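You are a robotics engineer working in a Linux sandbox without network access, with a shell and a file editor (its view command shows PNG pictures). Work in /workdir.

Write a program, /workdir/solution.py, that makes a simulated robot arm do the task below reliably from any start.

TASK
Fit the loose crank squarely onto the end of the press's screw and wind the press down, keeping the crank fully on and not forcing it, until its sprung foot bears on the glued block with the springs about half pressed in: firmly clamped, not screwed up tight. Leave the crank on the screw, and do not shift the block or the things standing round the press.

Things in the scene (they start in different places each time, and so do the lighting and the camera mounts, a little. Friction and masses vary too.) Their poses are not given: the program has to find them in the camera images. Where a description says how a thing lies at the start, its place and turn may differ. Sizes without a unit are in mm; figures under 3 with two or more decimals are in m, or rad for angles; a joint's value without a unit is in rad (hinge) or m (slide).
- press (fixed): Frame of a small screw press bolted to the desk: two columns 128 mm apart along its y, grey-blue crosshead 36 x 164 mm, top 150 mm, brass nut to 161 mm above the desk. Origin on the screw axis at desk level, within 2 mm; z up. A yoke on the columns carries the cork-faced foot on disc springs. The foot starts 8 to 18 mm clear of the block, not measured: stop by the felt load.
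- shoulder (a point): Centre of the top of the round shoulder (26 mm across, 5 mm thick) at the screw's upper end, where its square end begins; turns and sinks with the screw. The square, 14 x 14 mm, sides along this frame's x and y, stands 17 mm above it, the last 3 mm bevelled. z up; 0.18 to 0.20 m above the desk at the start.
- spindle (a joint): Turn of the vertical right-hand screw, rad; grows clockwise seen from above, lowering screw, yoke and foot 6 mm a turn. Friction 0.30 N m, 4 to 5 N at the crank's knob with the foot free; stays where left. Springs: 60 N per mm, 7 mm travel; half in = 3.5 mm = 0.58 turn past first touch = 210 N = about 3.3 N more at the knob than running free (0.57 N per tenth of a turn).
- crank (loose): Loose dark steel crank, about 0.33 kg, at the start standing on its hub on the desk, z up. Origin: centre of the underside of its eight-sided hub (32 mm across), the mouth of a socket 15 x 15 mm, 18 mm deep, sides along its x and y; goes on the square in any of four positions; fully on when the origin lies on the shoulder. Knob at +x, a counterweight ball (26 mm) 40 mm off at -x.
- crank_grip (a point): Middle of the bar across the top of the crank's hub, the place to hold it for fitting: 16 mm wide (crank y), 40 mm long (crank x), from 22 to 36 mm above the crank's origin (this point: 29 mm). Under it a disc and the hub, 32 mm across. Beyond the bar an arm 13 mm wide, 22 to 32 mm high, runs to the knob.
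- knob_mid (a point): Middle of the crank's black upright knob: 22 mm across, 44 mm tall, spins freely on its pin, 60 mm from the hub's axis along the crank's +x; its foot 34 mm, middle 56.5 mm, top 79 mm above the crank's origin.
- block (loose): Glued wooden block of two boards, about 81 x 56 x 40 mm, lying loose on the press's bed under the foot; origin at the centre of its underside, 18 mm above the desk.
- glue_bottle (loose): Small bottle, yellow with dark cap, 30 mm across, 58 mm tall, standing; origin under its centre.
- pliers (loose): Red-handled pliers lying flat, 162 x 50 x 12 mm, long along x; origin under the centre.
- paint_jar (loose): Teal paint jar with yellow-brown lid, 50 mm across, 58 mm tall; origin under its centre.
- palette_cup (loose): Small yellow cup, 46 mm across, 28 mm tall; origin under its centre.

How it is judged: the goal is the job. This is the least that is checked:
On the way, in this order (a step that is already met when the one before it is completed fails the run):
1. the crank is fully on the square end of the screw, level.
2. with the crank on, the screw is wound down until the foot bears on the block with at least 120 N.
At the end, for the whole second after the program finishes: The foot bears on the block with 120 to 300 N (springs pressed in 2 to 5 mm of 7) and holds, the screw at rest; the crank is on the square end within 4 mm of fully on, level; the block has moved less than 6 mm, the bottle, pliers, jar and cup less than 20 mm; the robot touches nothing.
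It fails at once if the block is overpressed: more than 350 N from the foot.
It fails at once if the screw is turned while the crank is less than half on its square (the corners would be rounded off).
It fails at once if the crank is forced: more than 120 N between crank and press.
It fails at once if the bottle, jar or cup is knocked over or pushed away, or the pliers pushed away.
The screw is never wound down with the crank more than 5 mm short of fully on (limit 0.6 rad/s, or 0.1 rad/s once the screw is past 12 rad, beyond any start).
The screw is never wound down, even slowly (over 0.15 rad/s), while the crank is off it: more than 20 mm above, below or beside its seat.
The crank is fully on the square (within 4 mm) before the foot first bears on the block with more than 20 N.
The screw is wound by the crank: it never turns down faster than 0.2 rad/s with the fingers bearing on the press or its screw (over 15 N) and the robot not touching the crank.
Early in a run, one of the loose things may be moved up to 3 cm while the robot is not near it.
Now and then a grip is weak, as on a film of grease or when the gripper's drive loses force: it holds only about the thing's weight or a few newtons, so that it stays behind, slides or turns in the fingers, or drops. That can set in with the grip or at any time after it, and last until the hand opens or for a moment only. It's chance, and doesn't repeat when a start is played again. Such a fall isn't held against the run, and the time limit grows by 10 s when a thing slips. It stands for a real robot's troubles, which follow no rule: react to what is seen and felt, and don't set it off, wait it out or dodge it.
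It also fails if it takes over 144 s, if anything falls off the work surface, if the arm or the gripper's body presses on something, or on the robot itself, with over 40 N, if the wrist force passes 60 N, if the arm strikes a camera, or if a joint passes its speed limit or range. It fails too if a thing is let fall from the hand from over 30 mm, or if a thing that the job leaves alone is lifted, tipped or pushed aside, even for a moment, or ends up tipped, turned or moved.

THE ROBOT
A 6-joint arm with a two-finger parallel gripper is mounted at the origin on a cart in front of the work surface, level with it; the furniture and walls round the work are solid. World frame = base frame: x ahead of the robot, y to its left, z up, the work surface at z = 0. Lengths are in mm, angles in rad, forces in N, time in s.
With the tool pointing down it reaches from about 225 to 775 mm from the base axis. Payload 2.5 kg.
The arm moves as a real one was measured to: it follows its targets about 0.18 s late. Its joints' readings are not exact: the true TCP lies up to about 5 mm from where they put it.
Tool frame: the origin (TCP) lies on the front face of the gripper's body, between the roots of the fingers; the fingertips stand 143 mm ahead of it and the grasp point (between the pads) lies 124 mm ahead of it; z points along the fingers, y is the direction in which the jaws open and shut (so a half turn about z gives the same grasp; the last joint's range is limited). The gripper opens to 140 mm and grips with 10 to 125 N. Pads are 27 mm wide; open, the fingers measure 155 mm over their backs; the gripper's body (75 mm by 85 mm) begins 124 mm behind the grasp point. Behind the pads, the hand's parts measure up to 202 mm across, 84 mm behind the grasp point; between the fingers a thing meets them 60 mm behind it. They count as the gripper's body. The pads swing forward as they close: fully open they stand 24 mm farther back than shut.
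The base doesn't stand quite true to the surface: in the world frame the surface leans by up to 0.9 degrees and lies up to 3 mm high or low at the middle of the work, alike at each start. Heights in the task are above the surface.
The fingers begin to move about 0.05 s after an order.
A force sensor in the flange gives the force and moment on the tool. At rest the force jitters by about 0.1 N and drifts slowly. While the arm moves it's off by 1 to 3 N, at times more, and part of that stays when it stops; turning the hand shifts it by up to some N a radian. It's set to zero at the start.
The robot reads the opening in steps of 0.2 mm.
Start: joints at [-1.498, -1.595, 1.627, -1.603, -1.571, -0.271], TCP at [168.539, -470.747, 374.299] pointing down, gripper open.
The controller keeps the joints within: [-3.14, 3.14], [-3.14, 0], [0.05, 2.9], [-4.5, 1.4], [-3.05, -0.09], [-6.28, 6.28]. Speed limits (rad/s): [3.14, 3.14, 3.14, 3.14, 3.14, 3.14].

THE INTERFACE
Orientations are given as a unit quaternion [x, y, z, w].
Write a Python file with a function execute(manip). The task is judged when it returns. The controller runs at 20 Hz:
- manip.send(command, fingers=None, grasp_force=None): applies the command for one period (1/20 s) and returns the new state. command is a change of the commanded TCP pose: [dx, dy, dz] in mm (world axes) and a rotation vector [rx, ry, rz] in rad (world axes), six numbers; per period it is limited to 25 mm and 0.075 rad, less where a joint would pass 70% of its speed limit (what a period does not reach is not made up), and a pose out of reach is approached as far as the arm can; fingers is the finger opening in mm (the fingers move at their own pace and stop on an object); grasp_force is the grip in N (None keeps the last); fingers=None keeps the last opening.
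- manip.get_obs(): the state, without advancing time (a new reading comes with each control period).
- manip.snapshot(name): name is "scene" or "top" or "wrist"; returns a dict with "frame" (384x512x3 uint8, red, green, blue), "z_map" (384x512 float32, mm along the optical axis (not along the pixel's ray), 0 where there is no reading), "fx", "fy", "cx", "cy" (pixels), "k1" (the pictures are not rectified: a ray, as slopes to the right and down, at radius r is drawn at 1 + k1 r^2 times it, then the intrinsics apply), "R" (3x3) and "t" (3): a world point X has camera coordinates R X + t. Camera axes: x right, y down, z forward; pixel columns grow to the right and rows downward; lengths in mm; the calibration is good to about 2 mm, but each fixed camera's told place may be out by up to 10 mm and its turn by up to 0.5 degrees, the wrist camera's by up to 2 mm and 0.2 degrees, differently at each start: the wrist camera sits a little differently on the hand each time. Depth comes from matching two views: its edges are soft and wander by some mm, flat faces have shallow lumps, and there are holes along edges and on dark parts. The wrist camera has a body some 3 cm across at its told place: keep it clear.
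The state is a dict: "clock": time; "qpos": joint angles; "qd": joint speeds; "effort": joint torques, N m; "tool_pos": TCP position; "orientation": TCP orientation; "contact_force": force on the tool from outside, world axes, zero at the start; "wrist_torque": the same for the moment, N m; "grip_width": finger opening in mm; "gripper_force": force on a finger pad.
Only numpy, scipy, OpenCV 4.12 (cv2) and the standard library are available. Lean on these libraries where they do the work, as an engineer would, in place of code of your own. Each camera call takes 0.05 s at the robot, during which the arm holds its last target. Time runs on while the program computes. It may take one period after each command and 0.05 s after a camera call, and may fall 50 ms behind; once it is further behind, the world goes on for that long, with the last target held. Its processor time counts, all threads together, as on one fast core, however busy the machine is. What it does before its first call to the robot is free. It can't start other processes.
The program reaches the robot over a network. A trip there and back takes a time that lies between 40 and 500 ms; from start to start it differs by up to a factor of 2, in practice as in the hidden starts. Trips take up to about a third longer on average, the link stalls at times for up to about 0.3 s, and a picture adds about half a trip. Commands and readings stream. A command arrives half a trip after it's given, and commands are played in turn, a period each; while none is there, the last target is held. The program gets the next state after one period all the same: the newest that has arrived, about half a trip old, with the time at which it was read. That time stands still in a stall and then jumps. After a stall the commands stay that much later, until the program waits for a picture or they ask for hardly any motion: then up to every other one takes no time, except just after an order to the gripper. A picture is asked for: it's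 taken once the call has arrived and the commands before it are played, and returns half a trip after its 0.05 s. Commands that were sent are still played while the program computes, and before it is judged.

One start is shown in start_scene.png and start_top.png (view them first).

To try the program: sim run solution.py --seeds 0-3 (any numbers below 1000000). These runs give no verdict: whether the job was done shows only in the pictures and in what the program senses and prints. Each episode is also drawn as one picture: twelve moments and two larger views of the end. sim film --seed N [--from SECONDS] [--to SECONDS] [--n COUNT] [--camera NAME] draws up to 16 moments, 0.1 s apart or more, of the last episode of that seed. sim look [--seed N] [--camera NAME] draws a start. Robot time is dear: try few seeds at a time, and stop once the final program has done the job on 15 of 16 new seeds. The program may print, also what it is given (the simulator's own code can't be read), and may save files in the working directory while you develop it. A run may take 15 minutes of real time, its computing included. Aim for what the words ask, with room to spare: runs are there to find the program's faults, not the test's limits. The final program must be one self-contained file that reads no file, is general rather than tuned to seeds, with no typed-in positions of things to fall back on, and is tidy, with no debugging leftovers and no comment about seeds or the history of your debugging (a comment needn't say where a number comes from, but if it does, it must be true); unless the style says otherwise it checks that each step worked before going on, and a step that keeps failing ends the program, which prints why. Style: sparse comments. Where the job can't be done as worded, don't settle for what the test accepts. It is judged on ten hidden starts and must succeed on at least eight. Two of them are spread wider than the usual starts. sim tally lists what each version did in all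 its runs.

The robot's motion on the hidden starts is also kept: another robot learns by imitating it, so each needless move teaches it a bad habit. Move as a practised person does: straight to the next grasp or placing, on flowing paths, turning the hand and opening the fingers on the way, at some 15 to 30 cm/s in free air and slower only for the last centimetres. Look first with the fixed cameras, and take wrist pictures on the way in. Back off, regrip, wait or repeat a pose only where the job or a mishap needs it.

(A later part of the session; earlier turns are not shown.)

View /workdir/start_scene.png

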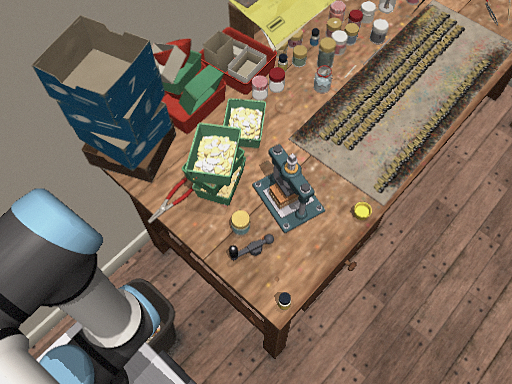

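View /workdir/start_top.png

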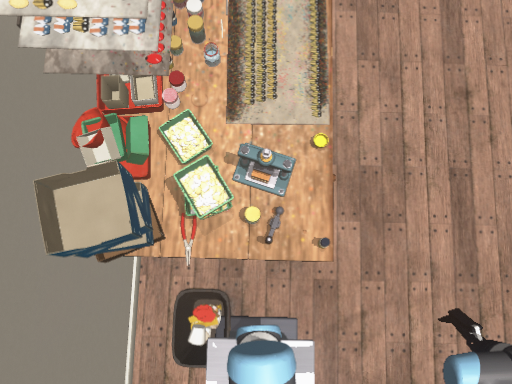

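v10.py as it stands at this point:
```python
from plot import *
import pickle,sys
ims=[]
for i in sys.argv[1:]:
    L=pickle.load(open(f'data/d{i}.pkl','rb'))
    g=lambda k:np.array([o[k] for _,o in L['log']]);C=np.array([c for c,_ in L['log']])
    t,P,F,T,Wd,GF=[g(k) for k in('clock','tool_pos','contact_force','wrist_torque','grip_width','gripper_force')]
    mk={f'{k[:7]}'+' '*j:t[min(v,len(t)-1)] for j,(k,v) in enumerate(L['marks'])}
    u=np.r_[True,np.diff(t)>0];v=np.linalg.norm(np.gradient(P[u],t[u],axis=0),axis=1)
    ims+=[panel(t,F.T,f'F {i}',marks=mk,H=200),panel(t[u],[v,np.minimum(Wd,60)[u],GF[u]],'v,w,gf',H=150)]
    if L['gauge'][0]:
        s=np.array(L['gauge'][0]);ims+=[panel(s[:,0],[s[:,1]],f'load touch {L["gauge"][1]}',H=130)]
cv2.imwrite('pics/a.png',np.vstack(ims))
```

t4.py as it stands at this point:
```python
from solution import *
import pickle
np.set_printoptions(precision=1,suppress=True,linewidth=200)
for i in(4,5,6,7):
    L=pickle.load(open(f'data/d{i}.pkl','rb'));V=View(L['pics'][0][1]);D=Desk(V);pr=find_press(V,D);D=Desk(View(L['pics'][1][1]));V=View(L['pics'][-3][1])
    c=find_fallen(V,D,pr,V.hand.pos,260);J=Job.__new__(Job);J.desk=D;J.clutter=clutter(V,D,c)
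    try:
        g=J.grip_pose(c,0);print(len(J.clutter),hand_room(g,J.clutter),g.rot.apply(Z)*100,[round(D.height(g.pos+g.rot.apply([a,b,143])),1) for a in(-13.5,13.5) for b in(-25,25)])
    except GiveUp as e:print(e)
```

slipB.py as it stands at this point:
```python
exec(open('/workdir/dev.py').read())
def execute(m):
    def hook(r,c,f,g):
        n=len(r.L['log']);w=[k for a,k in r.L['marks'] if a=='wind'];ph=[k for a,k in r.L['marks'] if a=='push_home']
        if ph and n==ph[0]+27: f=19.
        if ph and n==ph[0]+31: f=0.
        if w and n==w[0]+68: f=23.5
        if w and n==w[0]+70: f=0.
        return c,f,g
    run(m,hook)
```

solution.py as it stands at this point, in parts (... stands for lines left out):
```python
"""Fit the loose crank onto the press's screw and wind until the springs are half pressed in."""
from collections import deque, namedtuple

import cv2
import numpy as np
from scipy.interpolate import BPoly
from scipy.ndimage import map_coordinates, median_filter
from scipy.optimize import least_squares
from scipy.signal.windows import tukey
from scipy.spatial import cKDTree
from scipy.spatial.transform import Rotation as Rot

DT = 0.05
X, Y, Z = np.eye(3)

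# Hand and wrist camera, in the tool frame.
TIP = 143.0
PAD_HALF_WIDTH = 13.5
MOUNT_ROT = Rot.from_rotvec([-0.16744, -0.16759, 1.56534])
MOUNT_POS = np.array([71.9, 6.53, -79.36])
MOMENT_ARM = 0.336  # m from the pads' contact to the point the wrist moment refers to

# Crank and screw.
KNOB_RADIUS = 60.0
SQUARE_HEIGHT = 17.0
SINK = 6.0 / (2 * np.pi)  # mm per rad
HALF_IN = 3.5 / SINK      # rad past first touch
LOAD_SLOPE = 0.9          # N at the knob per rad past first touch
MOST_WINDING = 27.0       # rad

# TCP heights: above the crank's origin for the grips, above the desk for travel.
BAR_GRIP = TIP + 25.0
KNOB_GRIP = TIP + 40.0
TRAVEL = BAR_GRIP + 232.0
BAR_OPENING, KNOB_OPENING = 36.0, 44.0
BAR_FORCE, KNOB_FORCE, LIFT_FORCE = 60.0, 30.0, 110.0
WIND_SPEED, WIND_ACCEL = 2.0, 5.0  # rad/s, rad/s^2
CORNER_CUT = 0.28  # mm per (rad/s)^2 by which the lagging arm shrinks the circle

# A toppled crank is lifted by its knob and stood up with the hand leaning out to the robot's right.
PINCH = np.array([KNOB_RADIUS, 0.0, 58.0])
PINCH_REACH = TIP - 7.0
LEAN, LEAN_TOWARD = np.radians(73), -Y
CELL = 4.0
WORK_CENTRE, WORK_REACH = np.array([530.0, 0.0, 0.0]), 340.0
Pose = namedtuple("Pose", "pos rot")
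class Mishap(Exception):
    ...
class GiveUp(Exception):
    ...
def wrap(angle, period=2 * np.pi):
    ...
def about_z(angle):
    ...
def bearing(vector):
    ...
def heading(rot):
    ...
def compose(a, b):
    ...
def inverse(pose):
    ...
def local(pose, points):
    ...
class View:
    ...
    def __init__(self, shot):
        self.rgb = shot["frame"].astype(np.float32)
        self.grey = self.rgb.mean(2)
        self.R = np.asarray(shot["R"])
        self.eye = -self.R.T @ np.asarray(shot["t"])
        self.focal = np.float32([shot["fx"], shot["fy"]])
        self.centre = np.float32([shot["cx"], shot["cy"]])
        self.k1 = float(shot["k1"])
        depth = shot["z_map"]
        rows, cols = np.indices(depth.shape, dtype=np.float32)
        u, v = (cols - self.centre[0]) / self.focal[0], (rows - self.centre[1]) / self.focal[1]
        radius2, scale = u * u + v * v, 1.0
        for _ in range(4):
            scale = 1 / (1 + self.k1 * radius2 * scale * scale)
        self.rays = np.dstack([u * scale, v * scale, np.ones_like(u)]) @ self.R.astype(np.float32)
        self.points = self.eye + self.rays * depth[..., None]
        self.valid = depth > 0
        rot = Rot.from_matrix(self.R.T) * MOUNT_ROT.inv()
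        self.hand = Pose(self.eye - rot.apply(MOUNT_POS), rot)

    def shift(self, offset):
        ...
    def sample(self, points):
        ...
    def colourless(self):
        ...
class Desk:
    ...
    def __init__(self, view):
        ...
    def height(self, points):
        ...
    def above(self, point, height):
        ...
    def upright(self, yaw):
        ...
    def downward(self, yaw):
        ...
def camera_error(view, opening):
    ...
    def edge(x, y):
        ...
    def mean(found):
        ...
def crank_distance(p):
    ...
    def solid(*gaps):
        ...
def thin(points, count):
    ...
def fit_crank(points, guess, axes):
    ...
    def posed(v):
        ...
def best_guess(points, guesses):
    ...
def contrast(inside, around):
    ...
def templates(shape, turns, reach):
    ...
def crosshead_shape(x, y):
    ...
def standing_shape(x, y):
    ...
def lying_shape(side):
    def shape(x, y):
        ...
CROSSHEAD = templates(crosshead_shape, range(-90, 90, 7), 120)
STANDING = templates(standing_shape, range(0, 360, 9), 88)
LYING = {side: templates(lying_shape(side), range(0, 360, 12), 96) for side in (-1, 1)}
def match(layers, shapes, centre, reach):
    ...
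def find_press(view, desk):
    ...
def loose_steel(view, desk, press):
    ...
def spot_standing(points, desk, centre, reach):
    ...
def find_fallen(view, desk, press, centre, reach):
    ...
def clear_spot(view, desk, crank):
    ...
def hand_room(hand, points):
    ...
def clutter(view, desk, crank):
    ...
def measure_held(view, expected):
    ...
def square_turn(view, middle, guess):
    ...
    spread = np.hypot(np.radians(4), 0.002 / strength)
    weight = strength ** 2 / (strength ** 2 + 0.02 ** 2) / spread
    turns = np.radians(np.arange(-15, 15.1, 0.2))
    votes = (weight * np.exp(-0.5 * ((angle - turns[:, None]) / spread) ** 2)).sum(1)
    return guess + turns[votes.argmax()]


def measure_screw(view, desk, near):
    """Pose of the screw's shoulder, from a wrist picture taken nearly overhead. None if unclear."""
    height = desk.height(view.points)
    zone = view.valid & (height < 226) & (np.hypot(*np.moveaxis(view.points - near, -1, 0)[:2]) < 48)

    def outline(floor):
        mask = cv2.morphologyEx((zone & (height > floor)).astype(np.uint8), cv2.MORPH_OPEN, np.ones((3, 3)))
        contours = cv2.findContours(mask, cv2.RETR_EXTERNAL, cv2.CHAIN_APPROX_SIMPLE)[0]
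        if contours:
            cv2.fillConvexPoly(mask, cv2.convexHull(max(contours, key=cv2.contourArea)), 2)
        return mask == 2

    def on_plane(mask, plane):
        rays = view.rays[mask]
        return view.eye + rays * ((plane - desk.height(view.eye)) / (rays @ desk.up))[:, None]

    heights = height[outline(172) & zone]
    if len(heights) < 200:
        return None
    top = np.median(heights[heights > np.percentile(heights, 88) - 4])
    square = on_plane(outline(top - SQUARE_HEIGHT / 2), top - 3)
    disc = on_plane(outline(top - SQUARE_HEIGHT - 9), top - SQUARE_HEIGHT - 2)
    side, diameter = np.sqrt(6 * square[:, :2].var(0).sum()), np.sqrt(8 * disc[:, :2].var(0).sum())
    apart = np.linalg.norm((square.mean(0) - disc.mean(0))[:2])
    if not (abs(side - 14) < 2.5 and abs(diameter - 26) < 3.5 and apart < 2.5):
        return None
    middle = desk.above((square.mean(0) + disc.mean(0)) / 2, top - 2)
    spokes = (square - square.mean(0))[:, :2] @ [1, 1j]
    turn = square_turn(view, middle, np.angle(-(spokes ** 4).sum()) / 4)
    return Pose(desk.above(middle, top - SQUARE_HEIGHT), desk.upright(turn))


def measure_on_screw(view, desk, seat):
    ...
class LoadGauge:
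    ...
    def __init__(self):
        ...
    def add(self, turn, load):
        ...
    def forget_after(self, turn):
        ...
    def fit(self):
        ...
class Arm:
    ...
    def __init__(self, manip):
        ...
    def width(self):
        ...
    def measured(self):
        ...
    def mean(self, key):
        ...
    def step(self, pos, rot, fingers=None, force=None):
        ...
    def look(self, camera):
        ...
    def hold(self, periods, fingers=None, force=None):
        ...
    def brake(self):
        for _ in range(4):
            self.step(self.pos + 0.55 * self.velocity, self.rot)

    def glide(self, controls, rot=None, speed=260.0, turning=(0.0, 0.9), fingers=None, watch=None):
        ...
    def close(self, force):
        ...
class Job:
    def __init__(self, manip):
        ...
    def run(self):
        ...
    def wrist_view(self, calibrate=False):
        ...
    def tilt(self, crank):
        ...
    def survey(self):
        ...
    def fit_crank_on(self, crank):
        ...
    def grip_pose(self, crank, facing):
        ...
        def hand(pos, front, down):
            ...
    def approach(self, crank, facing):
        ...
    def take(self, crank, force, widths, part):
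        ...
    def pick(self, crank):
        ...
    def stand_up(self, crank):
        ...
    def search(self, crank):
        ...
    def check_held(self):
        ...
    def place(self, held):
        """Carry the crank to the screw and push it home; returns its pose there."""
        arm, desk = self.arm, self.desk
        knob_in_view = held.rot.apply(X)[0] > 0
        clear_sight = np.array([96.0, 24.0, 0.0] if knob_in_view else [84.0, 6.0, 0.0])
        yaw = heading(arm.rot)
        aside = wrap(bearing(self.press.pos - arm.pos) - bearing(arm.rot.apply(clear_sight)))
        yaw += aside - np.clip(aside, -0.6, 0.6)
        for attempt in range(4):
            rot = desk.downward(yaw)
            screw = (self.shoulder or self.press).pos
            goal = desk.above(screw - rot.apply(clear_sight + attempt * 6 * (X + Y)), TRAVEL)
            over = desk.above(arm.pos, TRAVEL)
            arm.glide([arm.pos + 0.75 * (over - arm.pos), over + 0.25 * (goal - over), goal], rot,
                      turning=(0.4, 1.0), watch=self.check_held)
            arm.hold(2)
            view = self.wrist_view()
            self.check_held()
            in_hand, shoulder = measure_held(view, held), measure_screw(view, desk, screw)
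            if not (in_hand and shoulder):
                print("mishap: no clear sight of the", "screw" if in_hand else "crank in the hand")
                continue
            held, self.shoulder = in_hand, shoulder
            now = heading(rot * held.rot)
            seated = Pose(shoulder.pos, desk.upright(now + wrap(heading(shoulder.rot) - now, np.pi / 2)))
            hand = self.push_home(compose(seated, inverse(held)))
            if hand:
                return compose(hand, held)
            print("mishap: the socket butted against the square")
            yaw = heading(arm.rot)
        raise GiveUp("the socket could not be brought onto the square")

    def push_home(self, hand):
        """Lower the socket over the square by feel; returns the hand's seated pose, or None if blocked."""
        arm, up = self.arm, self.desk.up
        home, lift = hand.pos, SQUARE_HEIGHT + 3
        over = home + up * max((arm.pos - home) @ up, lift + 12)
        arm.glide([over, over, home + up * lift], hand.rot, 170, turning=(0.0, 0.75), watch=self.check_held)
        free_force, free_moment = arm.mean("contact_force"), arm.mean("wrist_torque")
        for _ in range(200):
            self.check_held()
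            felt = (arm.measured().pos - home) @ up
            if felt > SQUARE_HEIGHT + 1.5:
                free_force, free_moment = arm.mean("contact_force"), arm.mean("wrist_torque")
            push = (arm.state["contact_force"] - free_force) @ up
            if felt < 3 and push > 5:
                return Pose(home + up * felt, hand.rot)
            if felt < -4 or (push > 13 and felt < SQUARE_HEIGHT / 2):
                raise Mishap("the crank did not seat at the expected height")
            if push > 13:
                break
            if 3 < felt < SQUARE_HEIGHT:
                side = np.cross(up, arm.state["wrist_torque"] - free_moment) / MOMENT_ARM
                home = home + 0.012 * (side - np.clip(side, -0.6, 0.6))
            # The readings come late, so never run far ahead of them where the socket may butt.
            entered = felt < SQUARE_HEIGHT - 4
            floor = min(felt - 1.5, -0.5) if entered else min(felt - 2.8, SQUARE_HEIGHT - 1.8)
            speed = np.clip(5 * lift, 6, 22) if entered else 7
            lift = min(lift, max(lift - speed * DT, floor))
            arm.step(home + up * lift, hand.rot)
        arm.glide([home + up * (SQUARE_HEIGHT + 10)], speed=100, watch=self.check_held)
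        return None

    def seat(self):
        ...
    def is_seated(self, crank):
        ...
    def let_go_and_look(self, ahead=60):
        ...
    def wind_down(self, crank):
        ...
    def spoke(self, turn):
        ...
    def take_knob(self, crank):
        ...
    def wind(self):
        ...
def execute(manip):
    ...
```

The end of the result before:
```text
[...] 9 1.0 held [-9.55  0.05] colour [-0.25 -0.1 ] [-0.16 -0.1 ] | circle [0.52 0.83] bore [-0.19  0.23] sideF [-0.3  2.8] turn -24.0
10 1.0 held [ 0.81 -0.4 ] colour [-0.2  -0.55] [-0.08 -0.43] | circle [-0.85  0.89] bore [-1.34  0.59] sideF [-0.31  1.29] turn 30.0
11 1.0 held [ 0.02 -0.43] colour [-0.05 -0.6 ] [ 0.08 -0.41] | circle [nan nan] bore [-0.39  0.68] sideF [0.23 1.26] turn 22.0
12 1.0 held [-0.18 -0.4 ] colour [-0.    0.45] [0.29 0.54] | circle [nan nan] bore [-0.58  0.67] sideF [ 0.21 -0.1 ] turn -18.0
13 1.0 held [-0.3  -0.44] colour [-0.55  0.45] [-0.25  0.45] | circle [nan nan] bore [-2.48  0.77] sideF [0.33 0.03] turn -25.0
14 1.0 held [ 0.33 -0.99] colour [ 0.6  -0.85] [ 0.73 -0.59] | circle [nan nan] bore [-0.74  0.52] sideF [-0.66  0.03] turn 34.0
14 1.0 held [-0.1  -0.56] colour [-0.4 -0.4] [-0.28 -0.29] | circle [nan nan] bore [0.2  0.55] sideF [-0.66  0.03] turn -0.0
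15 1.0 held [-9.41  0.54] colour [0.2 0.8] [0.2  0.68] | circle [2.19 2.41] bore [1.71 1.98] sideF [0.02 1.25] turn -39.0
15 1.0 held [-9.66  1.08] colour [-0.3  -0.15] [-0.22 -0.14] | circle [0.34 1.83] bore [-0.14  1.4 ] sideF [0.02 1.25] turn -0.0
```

```bash
cd /workdir; python3 - <<'E'
s=open('solution.py').read()
def rep(a,b,n=1):
    global s
    assert s.count(a)==n,(a,s.count(a))
    s=s.replace(a,b)
rep("import map_coordinates, median_filter","import gaussian_filter1d, map_coordinates, median_filter")
rep("MOMENT_ARM = 0.336","SIGHT_BIAS = np.array([0.0, 0.7, 0.0])  # measured: true less seen place of the screw ahead of the hand\nMOMENT_ARM = 0.336")
rep('''def measure_screw(''','''def square_offset(view, square):
    """Where the middle of the four dark bevel lines lies from the given pose of the square's top."""
    out, along = np.meshgrid(np.arange(2, 11.5, 0.1), np.arange(-4.5, 4.6, 0.75))
    offset = np.zeros(3)
    for quarter in range(4):
        side = Pose(square.pos, square.rot * about_z(quarter * np.pi / 2))
        strip = view.sample(side.pos + np.dstack([out, along, 0 * out]) @ side.rot.as_matrix().T)
        ridge = gaussian_filter1d(np.log(strip + 5).mean(0), 6, order=2, mode="nearest")
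        line = out[0, np.argmax(np.where(abs(out[0] - 6.6) < 2, ridge, -np.inf))]
        eye = local(side, view.eye)
        wall_in_view = 14 * max(eye[0] - 7, 0) / eye[2]
        offset += side.rot.apply(X) * (line - 0.3 * wall_in_view) / 2
    return offset


def measure_screw(''')
rep('''    turn = square_turn(view, middle, np.angle(-(spokes ** 4).sum()) / 4)
    return Pose(desk.above(middle, top - SQUARE_HEIGHT), desk.upright(turn))
''','''    rot = desk.upright(square_turn(view, middle, np.angle(-(spokes ** 4).sum()) / 4))
    middle += square_offset(view, Pose(middle, rot)) / 2  # depth and colour count alike
    return Pose(desk.above(middle, top - SQUARE_HEIGHT), rot)
''')
rep('''            held, self.shoulder = in_hand, shoulder
''','''            # The pads centre the bar, so what it seems off centre by is the camera's error.
            skew = in_hand.pos[1] * Y
            held = Pose(in_hand.pos - skew, in_hand.rot)
            self.shoulder = Pose(shoulder.pos + rot.apply(SIGHT_BIAS - skew), shoulder.rot)
''')
rep("seated = Pose(shoulder.pos, ","seated = Pose(self.shoulder.pos, ")
open('solution.py','w').write(s)
E
cat > t7.py <<'E'
from solution import *
import pickle
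np.set_printoptions(precision=2,suppress=True,linewidth=200)
for i,ax in zip((0,1,2,3,8,9,10,11,12,13,15),(X,Y,Y,Y,Y,Y,X,X,X,X,Y)):
    L=pickle.load(open(f'data/d{i}.pkl','rb'));V=View(L['pics'][0][1]);D=Desk(V);pr=find_press(V,D)
    kp=[k for n,k in L['marks'] if n=='pick'][-1];V=View([p for p in L['pics'] if p[3]<=kp][-1][1]);D=Desk(V);ce=camera_error(V,36)
    P=np.array([o['tool_pos'] for _,o in L['log']]);T=np.array([o['wrist_torque'] for _,o in L['log']])
    M=L['marks'];j=[j for j,(n,k) in enumerate(M) if n=='wind'];a,b=M[j[0]][1],M[j[0]+1][1]
    kw=[k for n,k in M if n=='wind_down'][0];R=Rot.from_quat(L['log'][a+5][1]['orientation']);p=P[a+60:b-10]
    c=np.linalg.lstsq(np.c_[2*p[:,:2],np.ones(len(p))],(p[:,:2]**2).sum(1),rcond=None)[0][:2] if len(p)>70 else np.full(2,np.nan)
    ks=[k for n,k in M if n=='push_home']
    for k in ks:
        V=View([p for p in L['pics'] if p[3]<=k][-1][1]);V.shift(-V.hand.rot.apply(ce));s=measure_screw(V,D,pr.pos);h=measure_held(V,Pose(168*Z,Rot.from_rotvec(ax*np.pi)))
        sk=h.pos[1]*Y;sp=s.pos+V.hand.rot.apply(SIGHT_BIAS-sk);home=sp-R.apply(h.pos-sk)
        kk=[q for q in range(ks[-1],kw) if 6<(P[q]-home)@D.up<11];kk=kk[-1] if kk else kw-1
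        print(i,'held',h.pos[:2],'circle y',R.inv().apply(np.r_[c-(home+D.up*10)[:2],0])[1].round(2),'bore',R.inv().apply(P[kk]-home),'F',R.inv().apply(np.cross(D.up,T[kk])/.37)[:2])
E
python3 t7.py
```

```text
0 held [ 0.67 -0.5 ] circle y 0.05 bore [ 0.47 -0.23 -7.39] F [-1.53  1.2 ]
1 held [-0.81  0.32] circle y 0.28 bore [-0.15 -0.07 -6.54] F [-1.11  2.22]
2 held [0.49 0.25] circle y -0.22 bore [-0.34 -0.61 -7.  ] F [-1.38  0.63]
3 held [-0.53 -0.23] circle y -0.03 bore [-0.12 -0.36 -6.59] F [0.21 1.5 ]
8 held [0.21 0.47] circle y 0.27 bore [-0.16 -0.21 -6.73] F [0.04 1.92]
9 held [0.03 0.32] circle y 0.57 bore [-0.21 -0.04 -7.16] F [-0.3  2.8]
10 held [ 0.81 -0.4 ] circle y 0.11 bore [ 0.09 -0.17 -6.16] F [-0.31  1.29]
11 held [ 0.02 -0.43] circle y nan bore [ 0.03 -0.15 -6.02] F [0.3  1.17]
12 held [-0.18 -0.4 ] circle y nan bore [ -1.29  -0.89 -46.7 ] F [ 0.21 -0.1 ]
13 held [-0.3  -0.44] circle y nan bore [ -3.13  -0.75 -54.8 ] F [0.33 0.03]
15 held [ 0.76 -0.85] circle y 0.85 bore [ 1.43  0.44 -6.05] F [0.04 1.14]
15 held [ 0.69 -1.02] circle y 0.17 bore [ 0.7  -0.24 -6.34] F [0.04 1.14]
```

```bash
cd /workdir; sim run solution.py --seeds 106,200-207 | grep -v -e drawn -e printed
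```

```text
seed 106: ran (27.66 s, 0.23 s of it while the program computed)
  peaks (forces smoothed over 0.04 s; joint_speed as a share of its limit): {'wrist_N': 14.02, 'joint_speed': 0.32}
    clamped 0.57 turn past first touch, 3.1 N more at the knob than running free
seed 200: ran (28.14 s, 0.22 s of it while the program computed)
  peaks (forces smoothed over 0.04 s; joint_speed as a share of its limit): {'wrist_N': 9.68, 'joint_speed': 0.28}
    clamped 0.58 turn past first touch, 3.2 N more at the knob than running free
seed 201: ran (27.66 s, 0.22 s of it while the program computed)
  peaks (forces smoothed over 0.04 s; joint_speed as a share of its limit): {'wrist_N': 11.06, 'joint_speed': 0.26}
    clamped 0.57 turn past first touch, 3.1 N more at the knob than running free
seed 202: ran (30.06 s, 0.21 s of it while the program computed)
  peaks (forces smoothed over 0.04 s; joint_speed as a share of its limit): {'wrist_N': 11.19, 'joint_speed': 0.25}
    clamped 0.58 turn past first touch, 3.1 N more at the knob than running free
seed 203: ran (27.2 s, 0.23 s of it while the program computed)
  peaks (forces smoothed over 0.04 s; joint_speed as a share of its limit): {'wrist_N': 17.03, 'joint_speed': 0.32}
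    clamped 0.56 turn past first touch, 3.0 N more at the knob than running free
seed 204: ran (29.16 s, 0.22 s of it while the program computed)
  peaks (forces smoothed over 0.04 s; joint_speed as a share of its limit): {'wrist_N': 10.91, 'joint_speed': 0.25}
    clamped 0.57 turn past first touch, 3.0 N more at the knob than running free
seed 205: ran (29.12 s, 0.23 s of it while the program computed)
  peaks (forces smoothed over 0.04 s; joint_speed as a share of its limit): {'wrist_N': 15.68, 'joint_speed': 0.24}
    clamped 0.58 turn past first touch, 3.0 N more at the knob than running free
seed 206: ran (29.93 s, 0.28 s of it while the program computed)
  peaks (forces smoothed over 0.04 s; joint_speed as a share of its limit): {'wrist_N': 15.5, 'joint_speed': 0.25}
    clamped 0.57 turn past first touch, 3.1 N more at the knob than running free
seed 207: ran (33.61 s, 0.28 s of it while the program computed)
  peaks (forces smoothed over 0.04 s; joint_speed as a share of its limit): {'wrist_N': 11.0, 'joint_speed': 0.19}
    mishap: the crank slipped out of the fingers
    clamped 0.57 turn past first touch, 2.9 N more at the knob than running free
9 run
```

```bash
cd /workdir; sim run solution.py --seeds 208-215 | grep -v -e drawn -e printed; ls pics | grep -e _207 -e _215
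```

```text
seed 208: ran (30.08 s, 0.21 s of it while the program computed)
  peaks (forces smoothed over 0.04 s; joint_speed as a share of its limit): {'wrist_N': 11.38, 'joint_speed': 0.3}
    clamped 0.57 turn past first touch, 3.0 N more at the knob than running free
seed 209: ran (31.74 s, 0.21 s of it while the program computed)
  peaks (forces smoothed over 0.04 s; joint_speed as a share of its limit): {'wrist_N': 11.19, 'joint_speed': 0.26}
    clamped 0.58 turn past first touch, 3.0 N more at the knob than running free
seed 210: ran (29.21 s, 0.22 s of it while the program computed)
  peaks (forces smoothed over 0.04 s; joint_speed as a share of its limit): {'wrist_N': 11.44, 'joint_speed': 0.26}
    clamped 0.59 turn past first touch, 3.1 N more at the knob than running free
seed 211: ran (33.62 s, 0.28 s of it while the program computed)
  peaks (forces smoothed over 0.04 s; joint_speed as a share of its limit): {'wrist_N': 59.26, 'joint_speed': 0.26}
    mishap: the crank did not seat at the expected height
    clamped 0.57 turn past first touch, 2.9 N more at the knob than running free
seed 212: ran (30.87 s, 0.22 s of it while the program computed)
  peaks (forces smoothed over 0.04 s; joint_speed as a share of its limit): {'wrist_N': 13.98, 'joint_speed': 0.23}
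    clamped 0.57 turn past first touch, 3.1 N more at the knob than running free
seed 213: ran (29.12 s, 0.22 s of it while the program computed)
  peaks (forces smoothed over 0.04 s; joint_speed as a share of its limit): {'wrist_N': 9.85, 'joint_speed': 0.31}
    clamped 0.58 turn past first touch, 3.2 N more at the knob than running free
seed 214: ran (29.3 s, 0.14 s of it while the program computed)
  peaks (forces smoothed over 0.04 s; joint_speed as a share of its limit): {'wrist_N': 11.12, 'joint_speed': 0.24}
    clamped 0.57 turn past first touch, 3.0 N more at the knob than running free
seed 215: ran (28.67 s, 0.17 s of it while the program computed)
  peaks (forces smoothed over 0.04 s; joint_speed as a share of its limit): {'wrist_N': 19.4, 'joint_speed': 0.26}
    clamped 0.56 turn past first touch, 3.0 N more at the knob than running free
8 run
film_38_207.png
film_46_215.png
```

```bash
cd /workdir; sim film --seed 211 --from 6 --to 17 --n 16 --camera wrist; sim film --seed 207 --from 5 --to 13 --n 12 --camera wrist
```

```text
picture: /workdir/pics/part_2_211.png
picture: /workdir/pics/part_3_207.png
```

View /workdir/pics/part_2_211.png

View /workdir/pics/part_3_207.png

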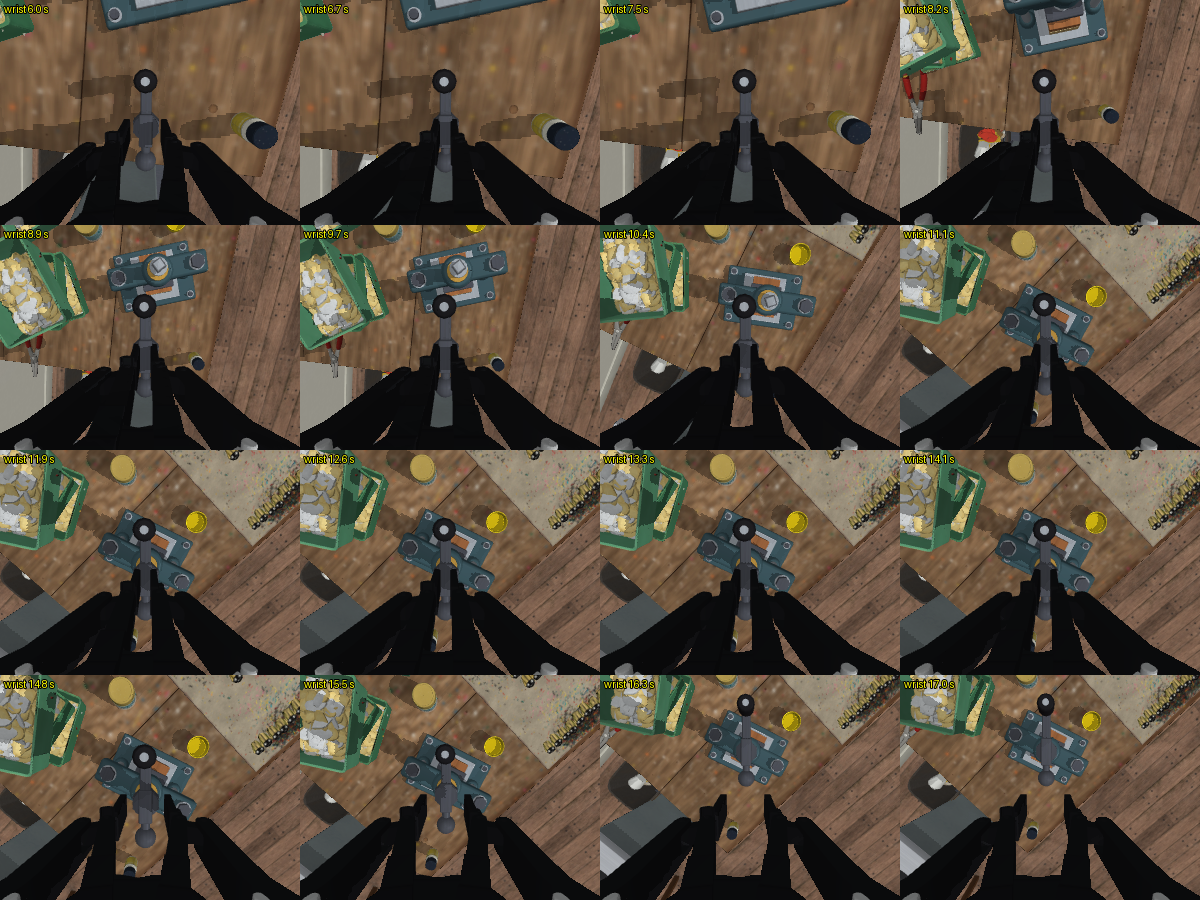

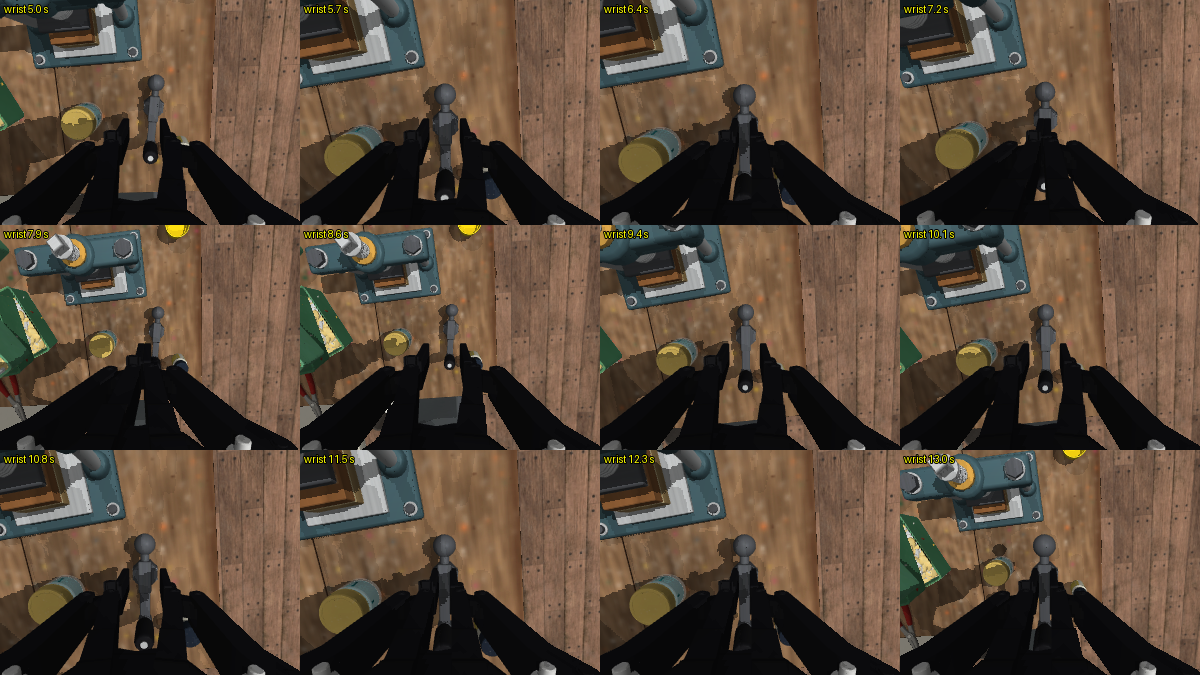

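```bash
cd /workdir; sed -i 's/BAR_FORCE, KNOB_FORCE, LIFT_FORCE = 60.0, 30.0, 110.0/BAR_FORCE, KNOB_FORCE, LIFT_FORCE = 20.0, 20.0, 110.0/' solution.py
cat > slid.py <<'E'
exec(open('/workdir/dev.py').read())
def execute(m):
    NS['BAR_GRIP']+=6
    f=NS['measure_held']
    def g(*a):
        s=f(*a);print('held',s.pos.round(1));return s._replace(pos=s.pos-[0,0,6.])
    NS['measure_held']=g
    st={}
    def hook(r,c,f,g):
        w=[k for a,k in r.L['marks'] if a=='wind'];n=len(r.L['log'])
        if len(w)==1 and n>w[0]+60 and r.L['marks'][-1][0]=='wind':
            x=r.job.arm.rot.apply([1,0,0]);c=np.array(c)
            if 'k' not in st and abs(c[:3]@x)>5.9: st['k']=n
            if 'k' in st and n<st['k']+4: c[:3]-=x*np.sign(c[:3]@x)*2.2;st['d']=st.get('d',0)-x*np.sign(c[:3]@x)*2.2
        elif 'd' in st: c=np.array(c);c[:3]-=st.pop('d')
        return c,f,g
    run(m,hook)
E
sim run slid.py --seeds 211,212 | grep -v drawn; python3 v10.py 16 17
```

View /workdir/pics/a.png

```text
seed 211: ran (38.07 s, 0.3 s of it while the program computed)
  peaks (forces smoothed over 0.04 s; joint_speed as a share of its limit): {'wrist_N': 55.27, 'joint_speed': 0.26}
  printed:
    held [ -0.2  -0.3 174.7]
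    mishap: the crank did not seat at the expected height
    mishap: the crank binds
    clamped 0.57 turn past first touch, 2.7 N more at the knob than running free
    saved 16 [('approach', 0.7), ('pick', 4.3), ('place', 6.4), ('push_home', 9.2), ('search', 13.6), ('let_go_and_look', 13.9), ('wind_down', 16.3), ('take_knob', 16.5), ('wind', 19.1), ('let_go_and_look', 24.8), ('take_knob', 27.0), ('wind', 29.0), ('let_go_and_look', 34.0)]
seed 212: ran (37.88 s, 0.3 s of it while the program computed)
  peaks (forces smoothed over 0.04 s; joint_speed as a share of its limit): {'wrist_N': 56.62, 'joint_speed': 0.23}
  printed:
    held [  1.   -0.6 173.5]
    mishap: the crank did not seat at the expected height
    mishap: the crank binds
    clamped 0.56 turn past first touch, 2.9 N more at the knob than running free
    saved 17 [('approach', 0.9), ('pick', 4.5), ('place', 6.6), ('push_home', 9.2), ('search', 13.5), ('let_go_and_look', 13.6), ('wind_down', 15.9), ('take_knob', 16.1), ('wind', 18.6), ('let_go_and_look', 24.1), ('take_knob', 26.2), ('wind', 28.2), ('let_go_and_look', 33.9)]
2 run
```

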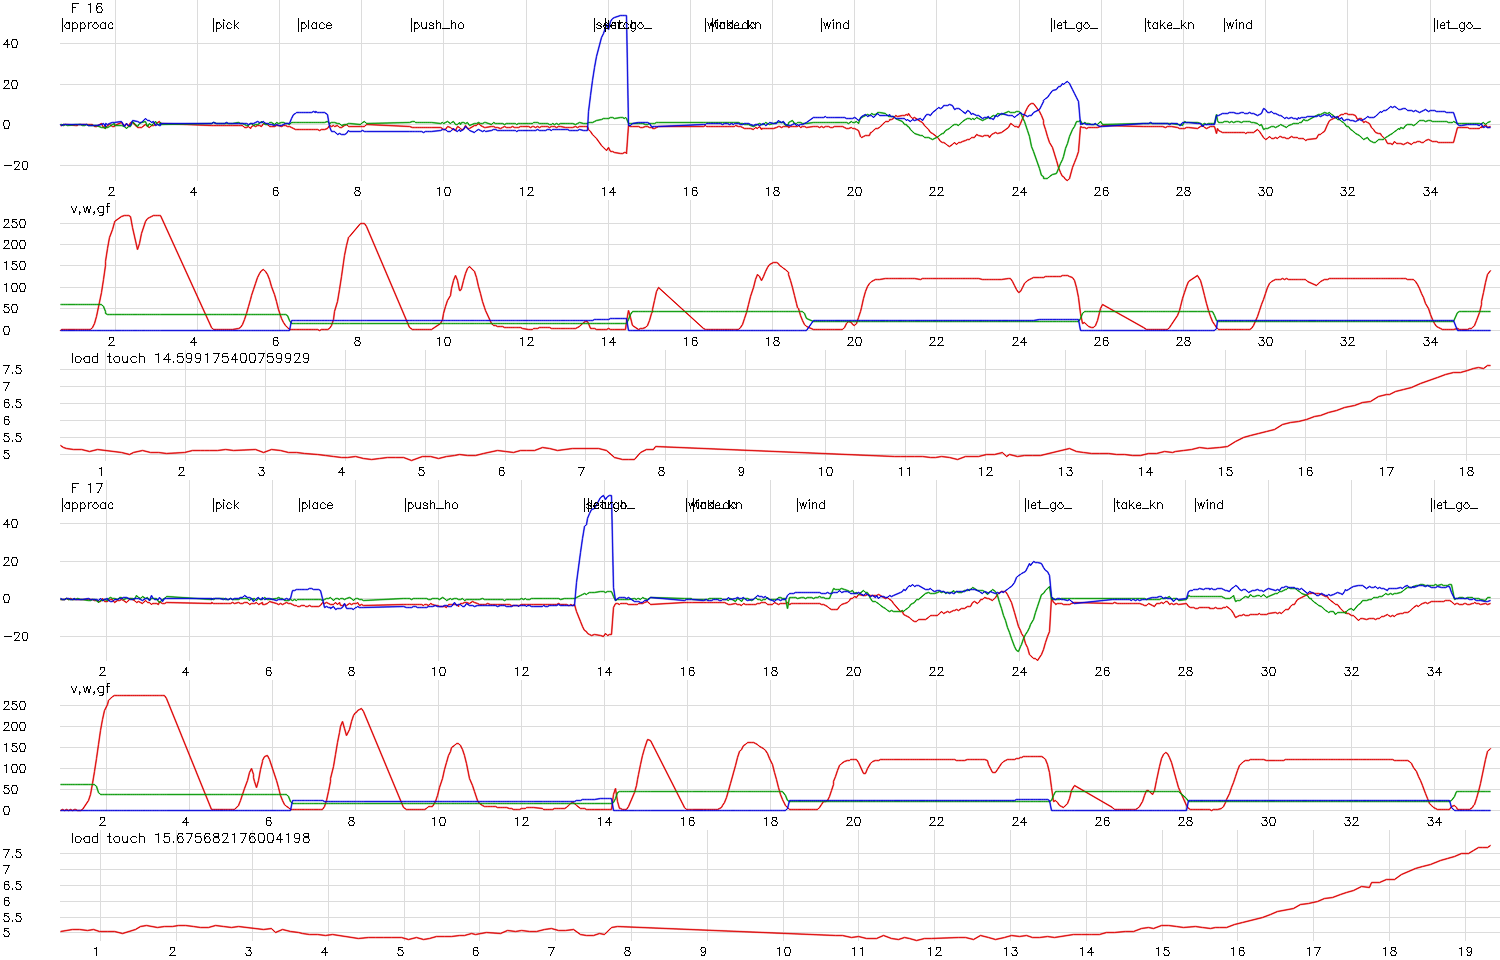

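```bash
cd /workdir; python3 - <<'E'
s=open('solution.py').read()
def rep(a,b,n=1):
    global s
    assert s.count(a)==n,(a,s.count(a))
    s=s.replace(a,b)
rep("BAR_FORCE, KNOB_FORCE, LIFT_FORCE = 20.0, 20.0, 110.0","BAR_FORCE, KNOB_FORCE = 13.0, 18.0  # light, so that the crank slides in the pads before it is forced\nLIFT_FORCE = 110.0")
rep('''            # The readings come late, so never run far ahead of them where the socket may butt.
            entered = felt < SQUARE_HEIGHT - 4
            floor = min(felt - 1.5, -0.5) if entered else min(felt - 2.8, SQUARE_HEIGHT - 1.8)
            speed = np.clip(5 * lift, 6, 22) if entered else 7
            lift = min(lift, max(lift - speed * DT, floor))
''','''            # The readings come late and the socket may butt at any depth, so never run far ahead of them.
            lead = np.interp(felt, [1, 3.5, SQUARE_HEIGHT - 5, SQUARE_HEIGHT - 3], [1.5, 4.0, 4.0, 2.8])
            lift = min(lift, max(lift - PUSH_SPEED * DT, min(felt - lead, SQUARE_HEIGHT - 1.5)))
''')
rep("WIND_SPEED, WIND_ACCEL =","PUSH_SPEED = 7.5  # mm/s\nWIND_SPEED, WIND_ACCEL =")
rep("for _ in range(200):\n            self.check_held()","for _ in range(300):\n            self.check_held()")
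rep('''        for _ in range(4):
            self.step(self.pos + 0.55 * self.velocity, self.rot)''','''        while np.linalg.norm(self.velocity) > 1:
            self.step(self.pos + 0.55 * self.velocity, self.rot)''')
open('solution.py','w').write(s)
E
sed -i 's/\*2\.2/*3.0/g' slid.py; sim run slid.py --seeds 211,212 | grep -v drawn; python3 v10.py 18 19
```

View /workdir/pics/a.png

```text
seed 211: ran (44.35 s, 0.48 s of it while the program computed)
  peaks (forces smoothed over 0.04 s; joint_speed as a share of its limit): {'wrist_N': 35.41, 'joint_speed': 0.27}
  printed:
    mishap: the crank slipped out of the fingers
    held [  0.4  -0.4 174.7]
    mishap: the crank did not seat at the expected height
    mishap: the crank binds
    clamped 0.57 turn past first touch, 2.7 N more at the knob than running free
    saved 19 [('approach', 0.7), ('pick', 4.3), ('place', 6.4), ('search', 7.5), ('approach', 8.0), ('pick', 10.3), ('place', 12.3), ('push_home', 15.1), ('search', 20.2), ('let_go_and_look', 20.2), ('wind_down', 22.7), ('take_knob', 22.8), ('wind', 25.4), ('let_go_and_look', 30.8), ('take_knob', 33.1), ('wind', 35.1), ('let_go_and_look', 40.3)]
seed 212: ran (38.05 s, 0.32 s of it while the program computed)
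  peaks (forces smoothed over 0.04 s; joint_speed as a share of its limit): {'wrist_N': 34.93, 'joint_speed': 0.23}
  printed:
    held [  1.4  -0.3 178.4]
    mishap: the crank did not seat at the expected height
    mishap: the crank binds
    clamped 0.56 turn past first touch, 2.9 N more at the knob than running free
    saved 18 [('approach', 0.9), ('pick', 4.5), ('place', 6.6), ('push_home', 9.2), ('search', 14.0), ('let_go_and_look', 14.0), ('wind_down', 16.1), ('take_knob', 16.5), ('wind', 18.9), ('let_go_and_look', 24.3), ('take_knob', 26.5), ('wind', 28.4), ('let_go_and_look', 34.1)]
2 run
```

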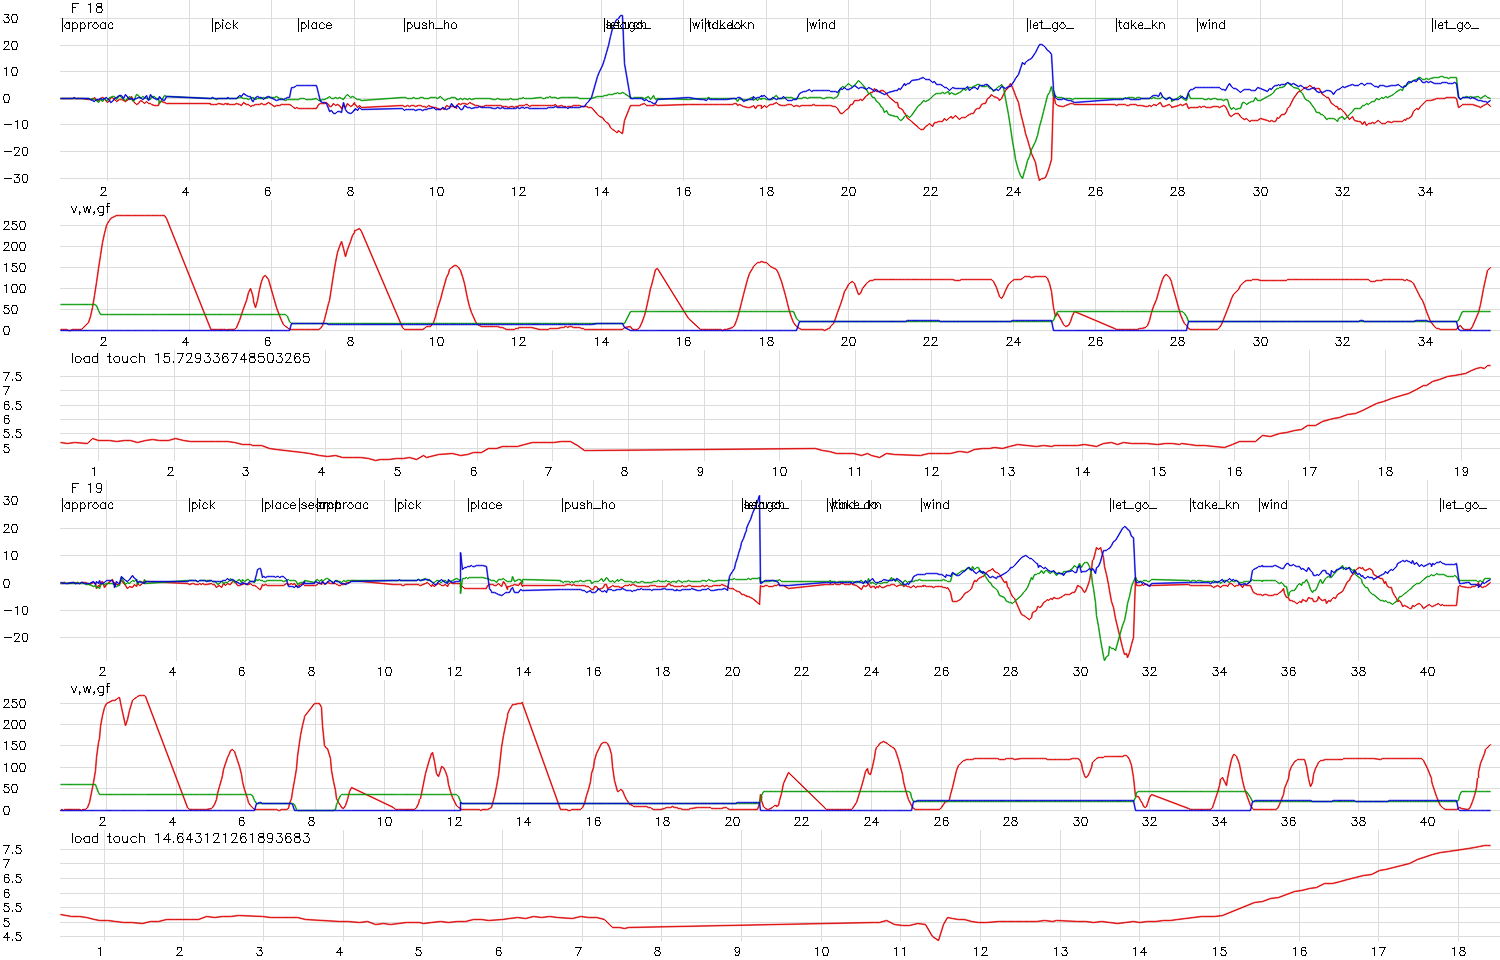

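```bash
cd /workdir; python3 - <<'E'
import pickle,numpy as np
for i in(19,18):
    L=pickle.load(open(f'data/d{i}.pkl','rb'));k=dict(L['marks'][::-1])['place'];print(i)
    for _,o in L['log'][k-6:k+44:2]:print(round(o['clock'],2),o['tool_pos'][2].round(1),o['contact_force'].round(1),round(o['grip_width'],1),round(o['gripper_force'],1))
    k=dict(L['marks'])['push_home'];print([(round(o['grip_width'],1),round(o['gripper_force'],1)) for _,o in L['log'][k:k+100:10]])
E
```

```text
19
6.14 174.7 [-0.2  0.7  0.4] 36.0 0.0
6.25 174.1 [-1.   0.3  0.5] 22.1 0.0
6.35 174.1 [-1.7  1.1  4.9] 14.8 16.4
6.42 174.1 [-2.2  1.1  5.5] 14.8 16.4
6.53 174.0 [-1.   0.5  2.3] 14.8 16.2
6.62 173.9 [-0.8  0.8  2.4] 14.8 16.3
6.77 173.9 [-0.8  0.8  2.2] 14.8 16.3
6.87 173.9 [-0.9  0.8  2.2] 14.8 16.3
6.93 173.9 [-0.8  0.9  2.3] 14.8 16.3
7.03 173.9 [-0.7  0.9  2.2] 14.8 16.3
7.17 174.0 [-0.3  1.1  1.2] 14.8 16.2
7.27 174.4 [-0.7  1.  -1.4] 14.8 15.8
7.31 175.2 [-0.2  0.8 -1.3] 14.8 15.3
7.4 179.4 [-0.3  0.8 -1.5] 12.6 0.0
7.5 189.0 [-1.4 -0.4 -1.7] 0.0 0.0
7.63 210.9 [-0.   0.2 -0.7] 0.0 0.0
7.69 223.2 [-1.   0.8 -0. ] 0.0 0.0
7.69 223.2 [-1.   0.8 -0. ] 0.0 0.0
7.97 291.5 [-0.9  0.3 -0.2] 0.0 0.0
8.07 314.1 [-0.5  1.4  0. ] 0.0 0.0
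8.17 338.3 [-0.5  1.2 -0.2] 0.0 0.0
8.27 356.9 [-0.4  1.4 -0.3] 0.0 0.0
8.37 369.7 [0.  1.6 0.4] 0.0 0.0
8.47 380.9 [-0.1  0.6  0.4] 0.0 0.0
8.57 386.4 [-0.2  0.9  0.8] 2.2 0.0
[(14.8, 15.5), (14.8, 15.5), (14.8, 15.5), (14.8, 15.5), (14.8, 15.5), (14.8, 15.5), (14.8, 15.5), (14.8, 15.5), (14.8, 15.5), (14.8, 15.5)]
18
6.33 171.1 [-2.2 -0.7 -0.1] 36.0 0.0
6.42 170.7 [-2.5 -0.6  0.1] 19.8 0.0
6.53 170.7 [-3.5 -0.6  4.2] 14.8 16.5
6.6 170.7 [-3.6 -0.4  4.7] 14.8 16.5
6.7 170.7 [-3.8 -0.3  4.9] 14.8 16.5
6.78 170.7 [-3.7 -0.1  4.9] 14.8 16.5
6.88 170.7 [-3.8 -0.3  5. ] 14.8 16.5
6.97 170.7 [-3.7 -0.3  5. ] 14.8 16.5
7.14 170.7 [-2.3 -0.9  1.8] 14.8 16.3
7.23 170.9 [-1.9 -0.6 -1.5] 14.8 16.0
7.33 173.4 [-1.6 -0.2 -2. ] 14.8 14.9
7.4 177.2 [-3.1  0.8 -4.8] 14.8 13.4
7.5 187.4 [-2.  -0.2 -5.6] 14.8 13.4
7.6 203.4 [-2.2 -0.1 -5.1] 14.8 13.4
7.68 220.3 [-3.7 -0.2 -5.2] 14.8 13.5
7.78 239.6 [-3.5  0.7 -4.2] 14.8 13.5
7.9 261.5 [-3.1  0.2 -5.6] 14.8 13.4
8.0 283.9 [-1.6  0.2 -4.4] 14.8 13.5
8.03 291.7 [-2.4 -0.1 -4. ] 14.8 13.5
8.13 315.4 [-2.6 -0.4 -3.4] 14.8 13.5
9.17 395.7 [-2.9  0.2 -4. ] 14.8 13.5
9.25 395.7 [-3.1  0.2 -4.4] 14.8 13.5
9.34 395.7 [-2.9 -0.  -4.3] 14.8 13.5
9.44 395.7 [-2.7  0.2 -4.2] 14.8 13.5
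9.55 395.7 [-2.9  0.  -4.3] 14.8 13.5
[(14.8, 13.5), (14.8, 13.5), (14.8, 13.5), (14.8, 13.5), (14.8, 13.5), (14.8, 13.5), (14.8, 13.5), (14.8, 13.5), (14.8, 13.5), (14.8, 13.5)]
```

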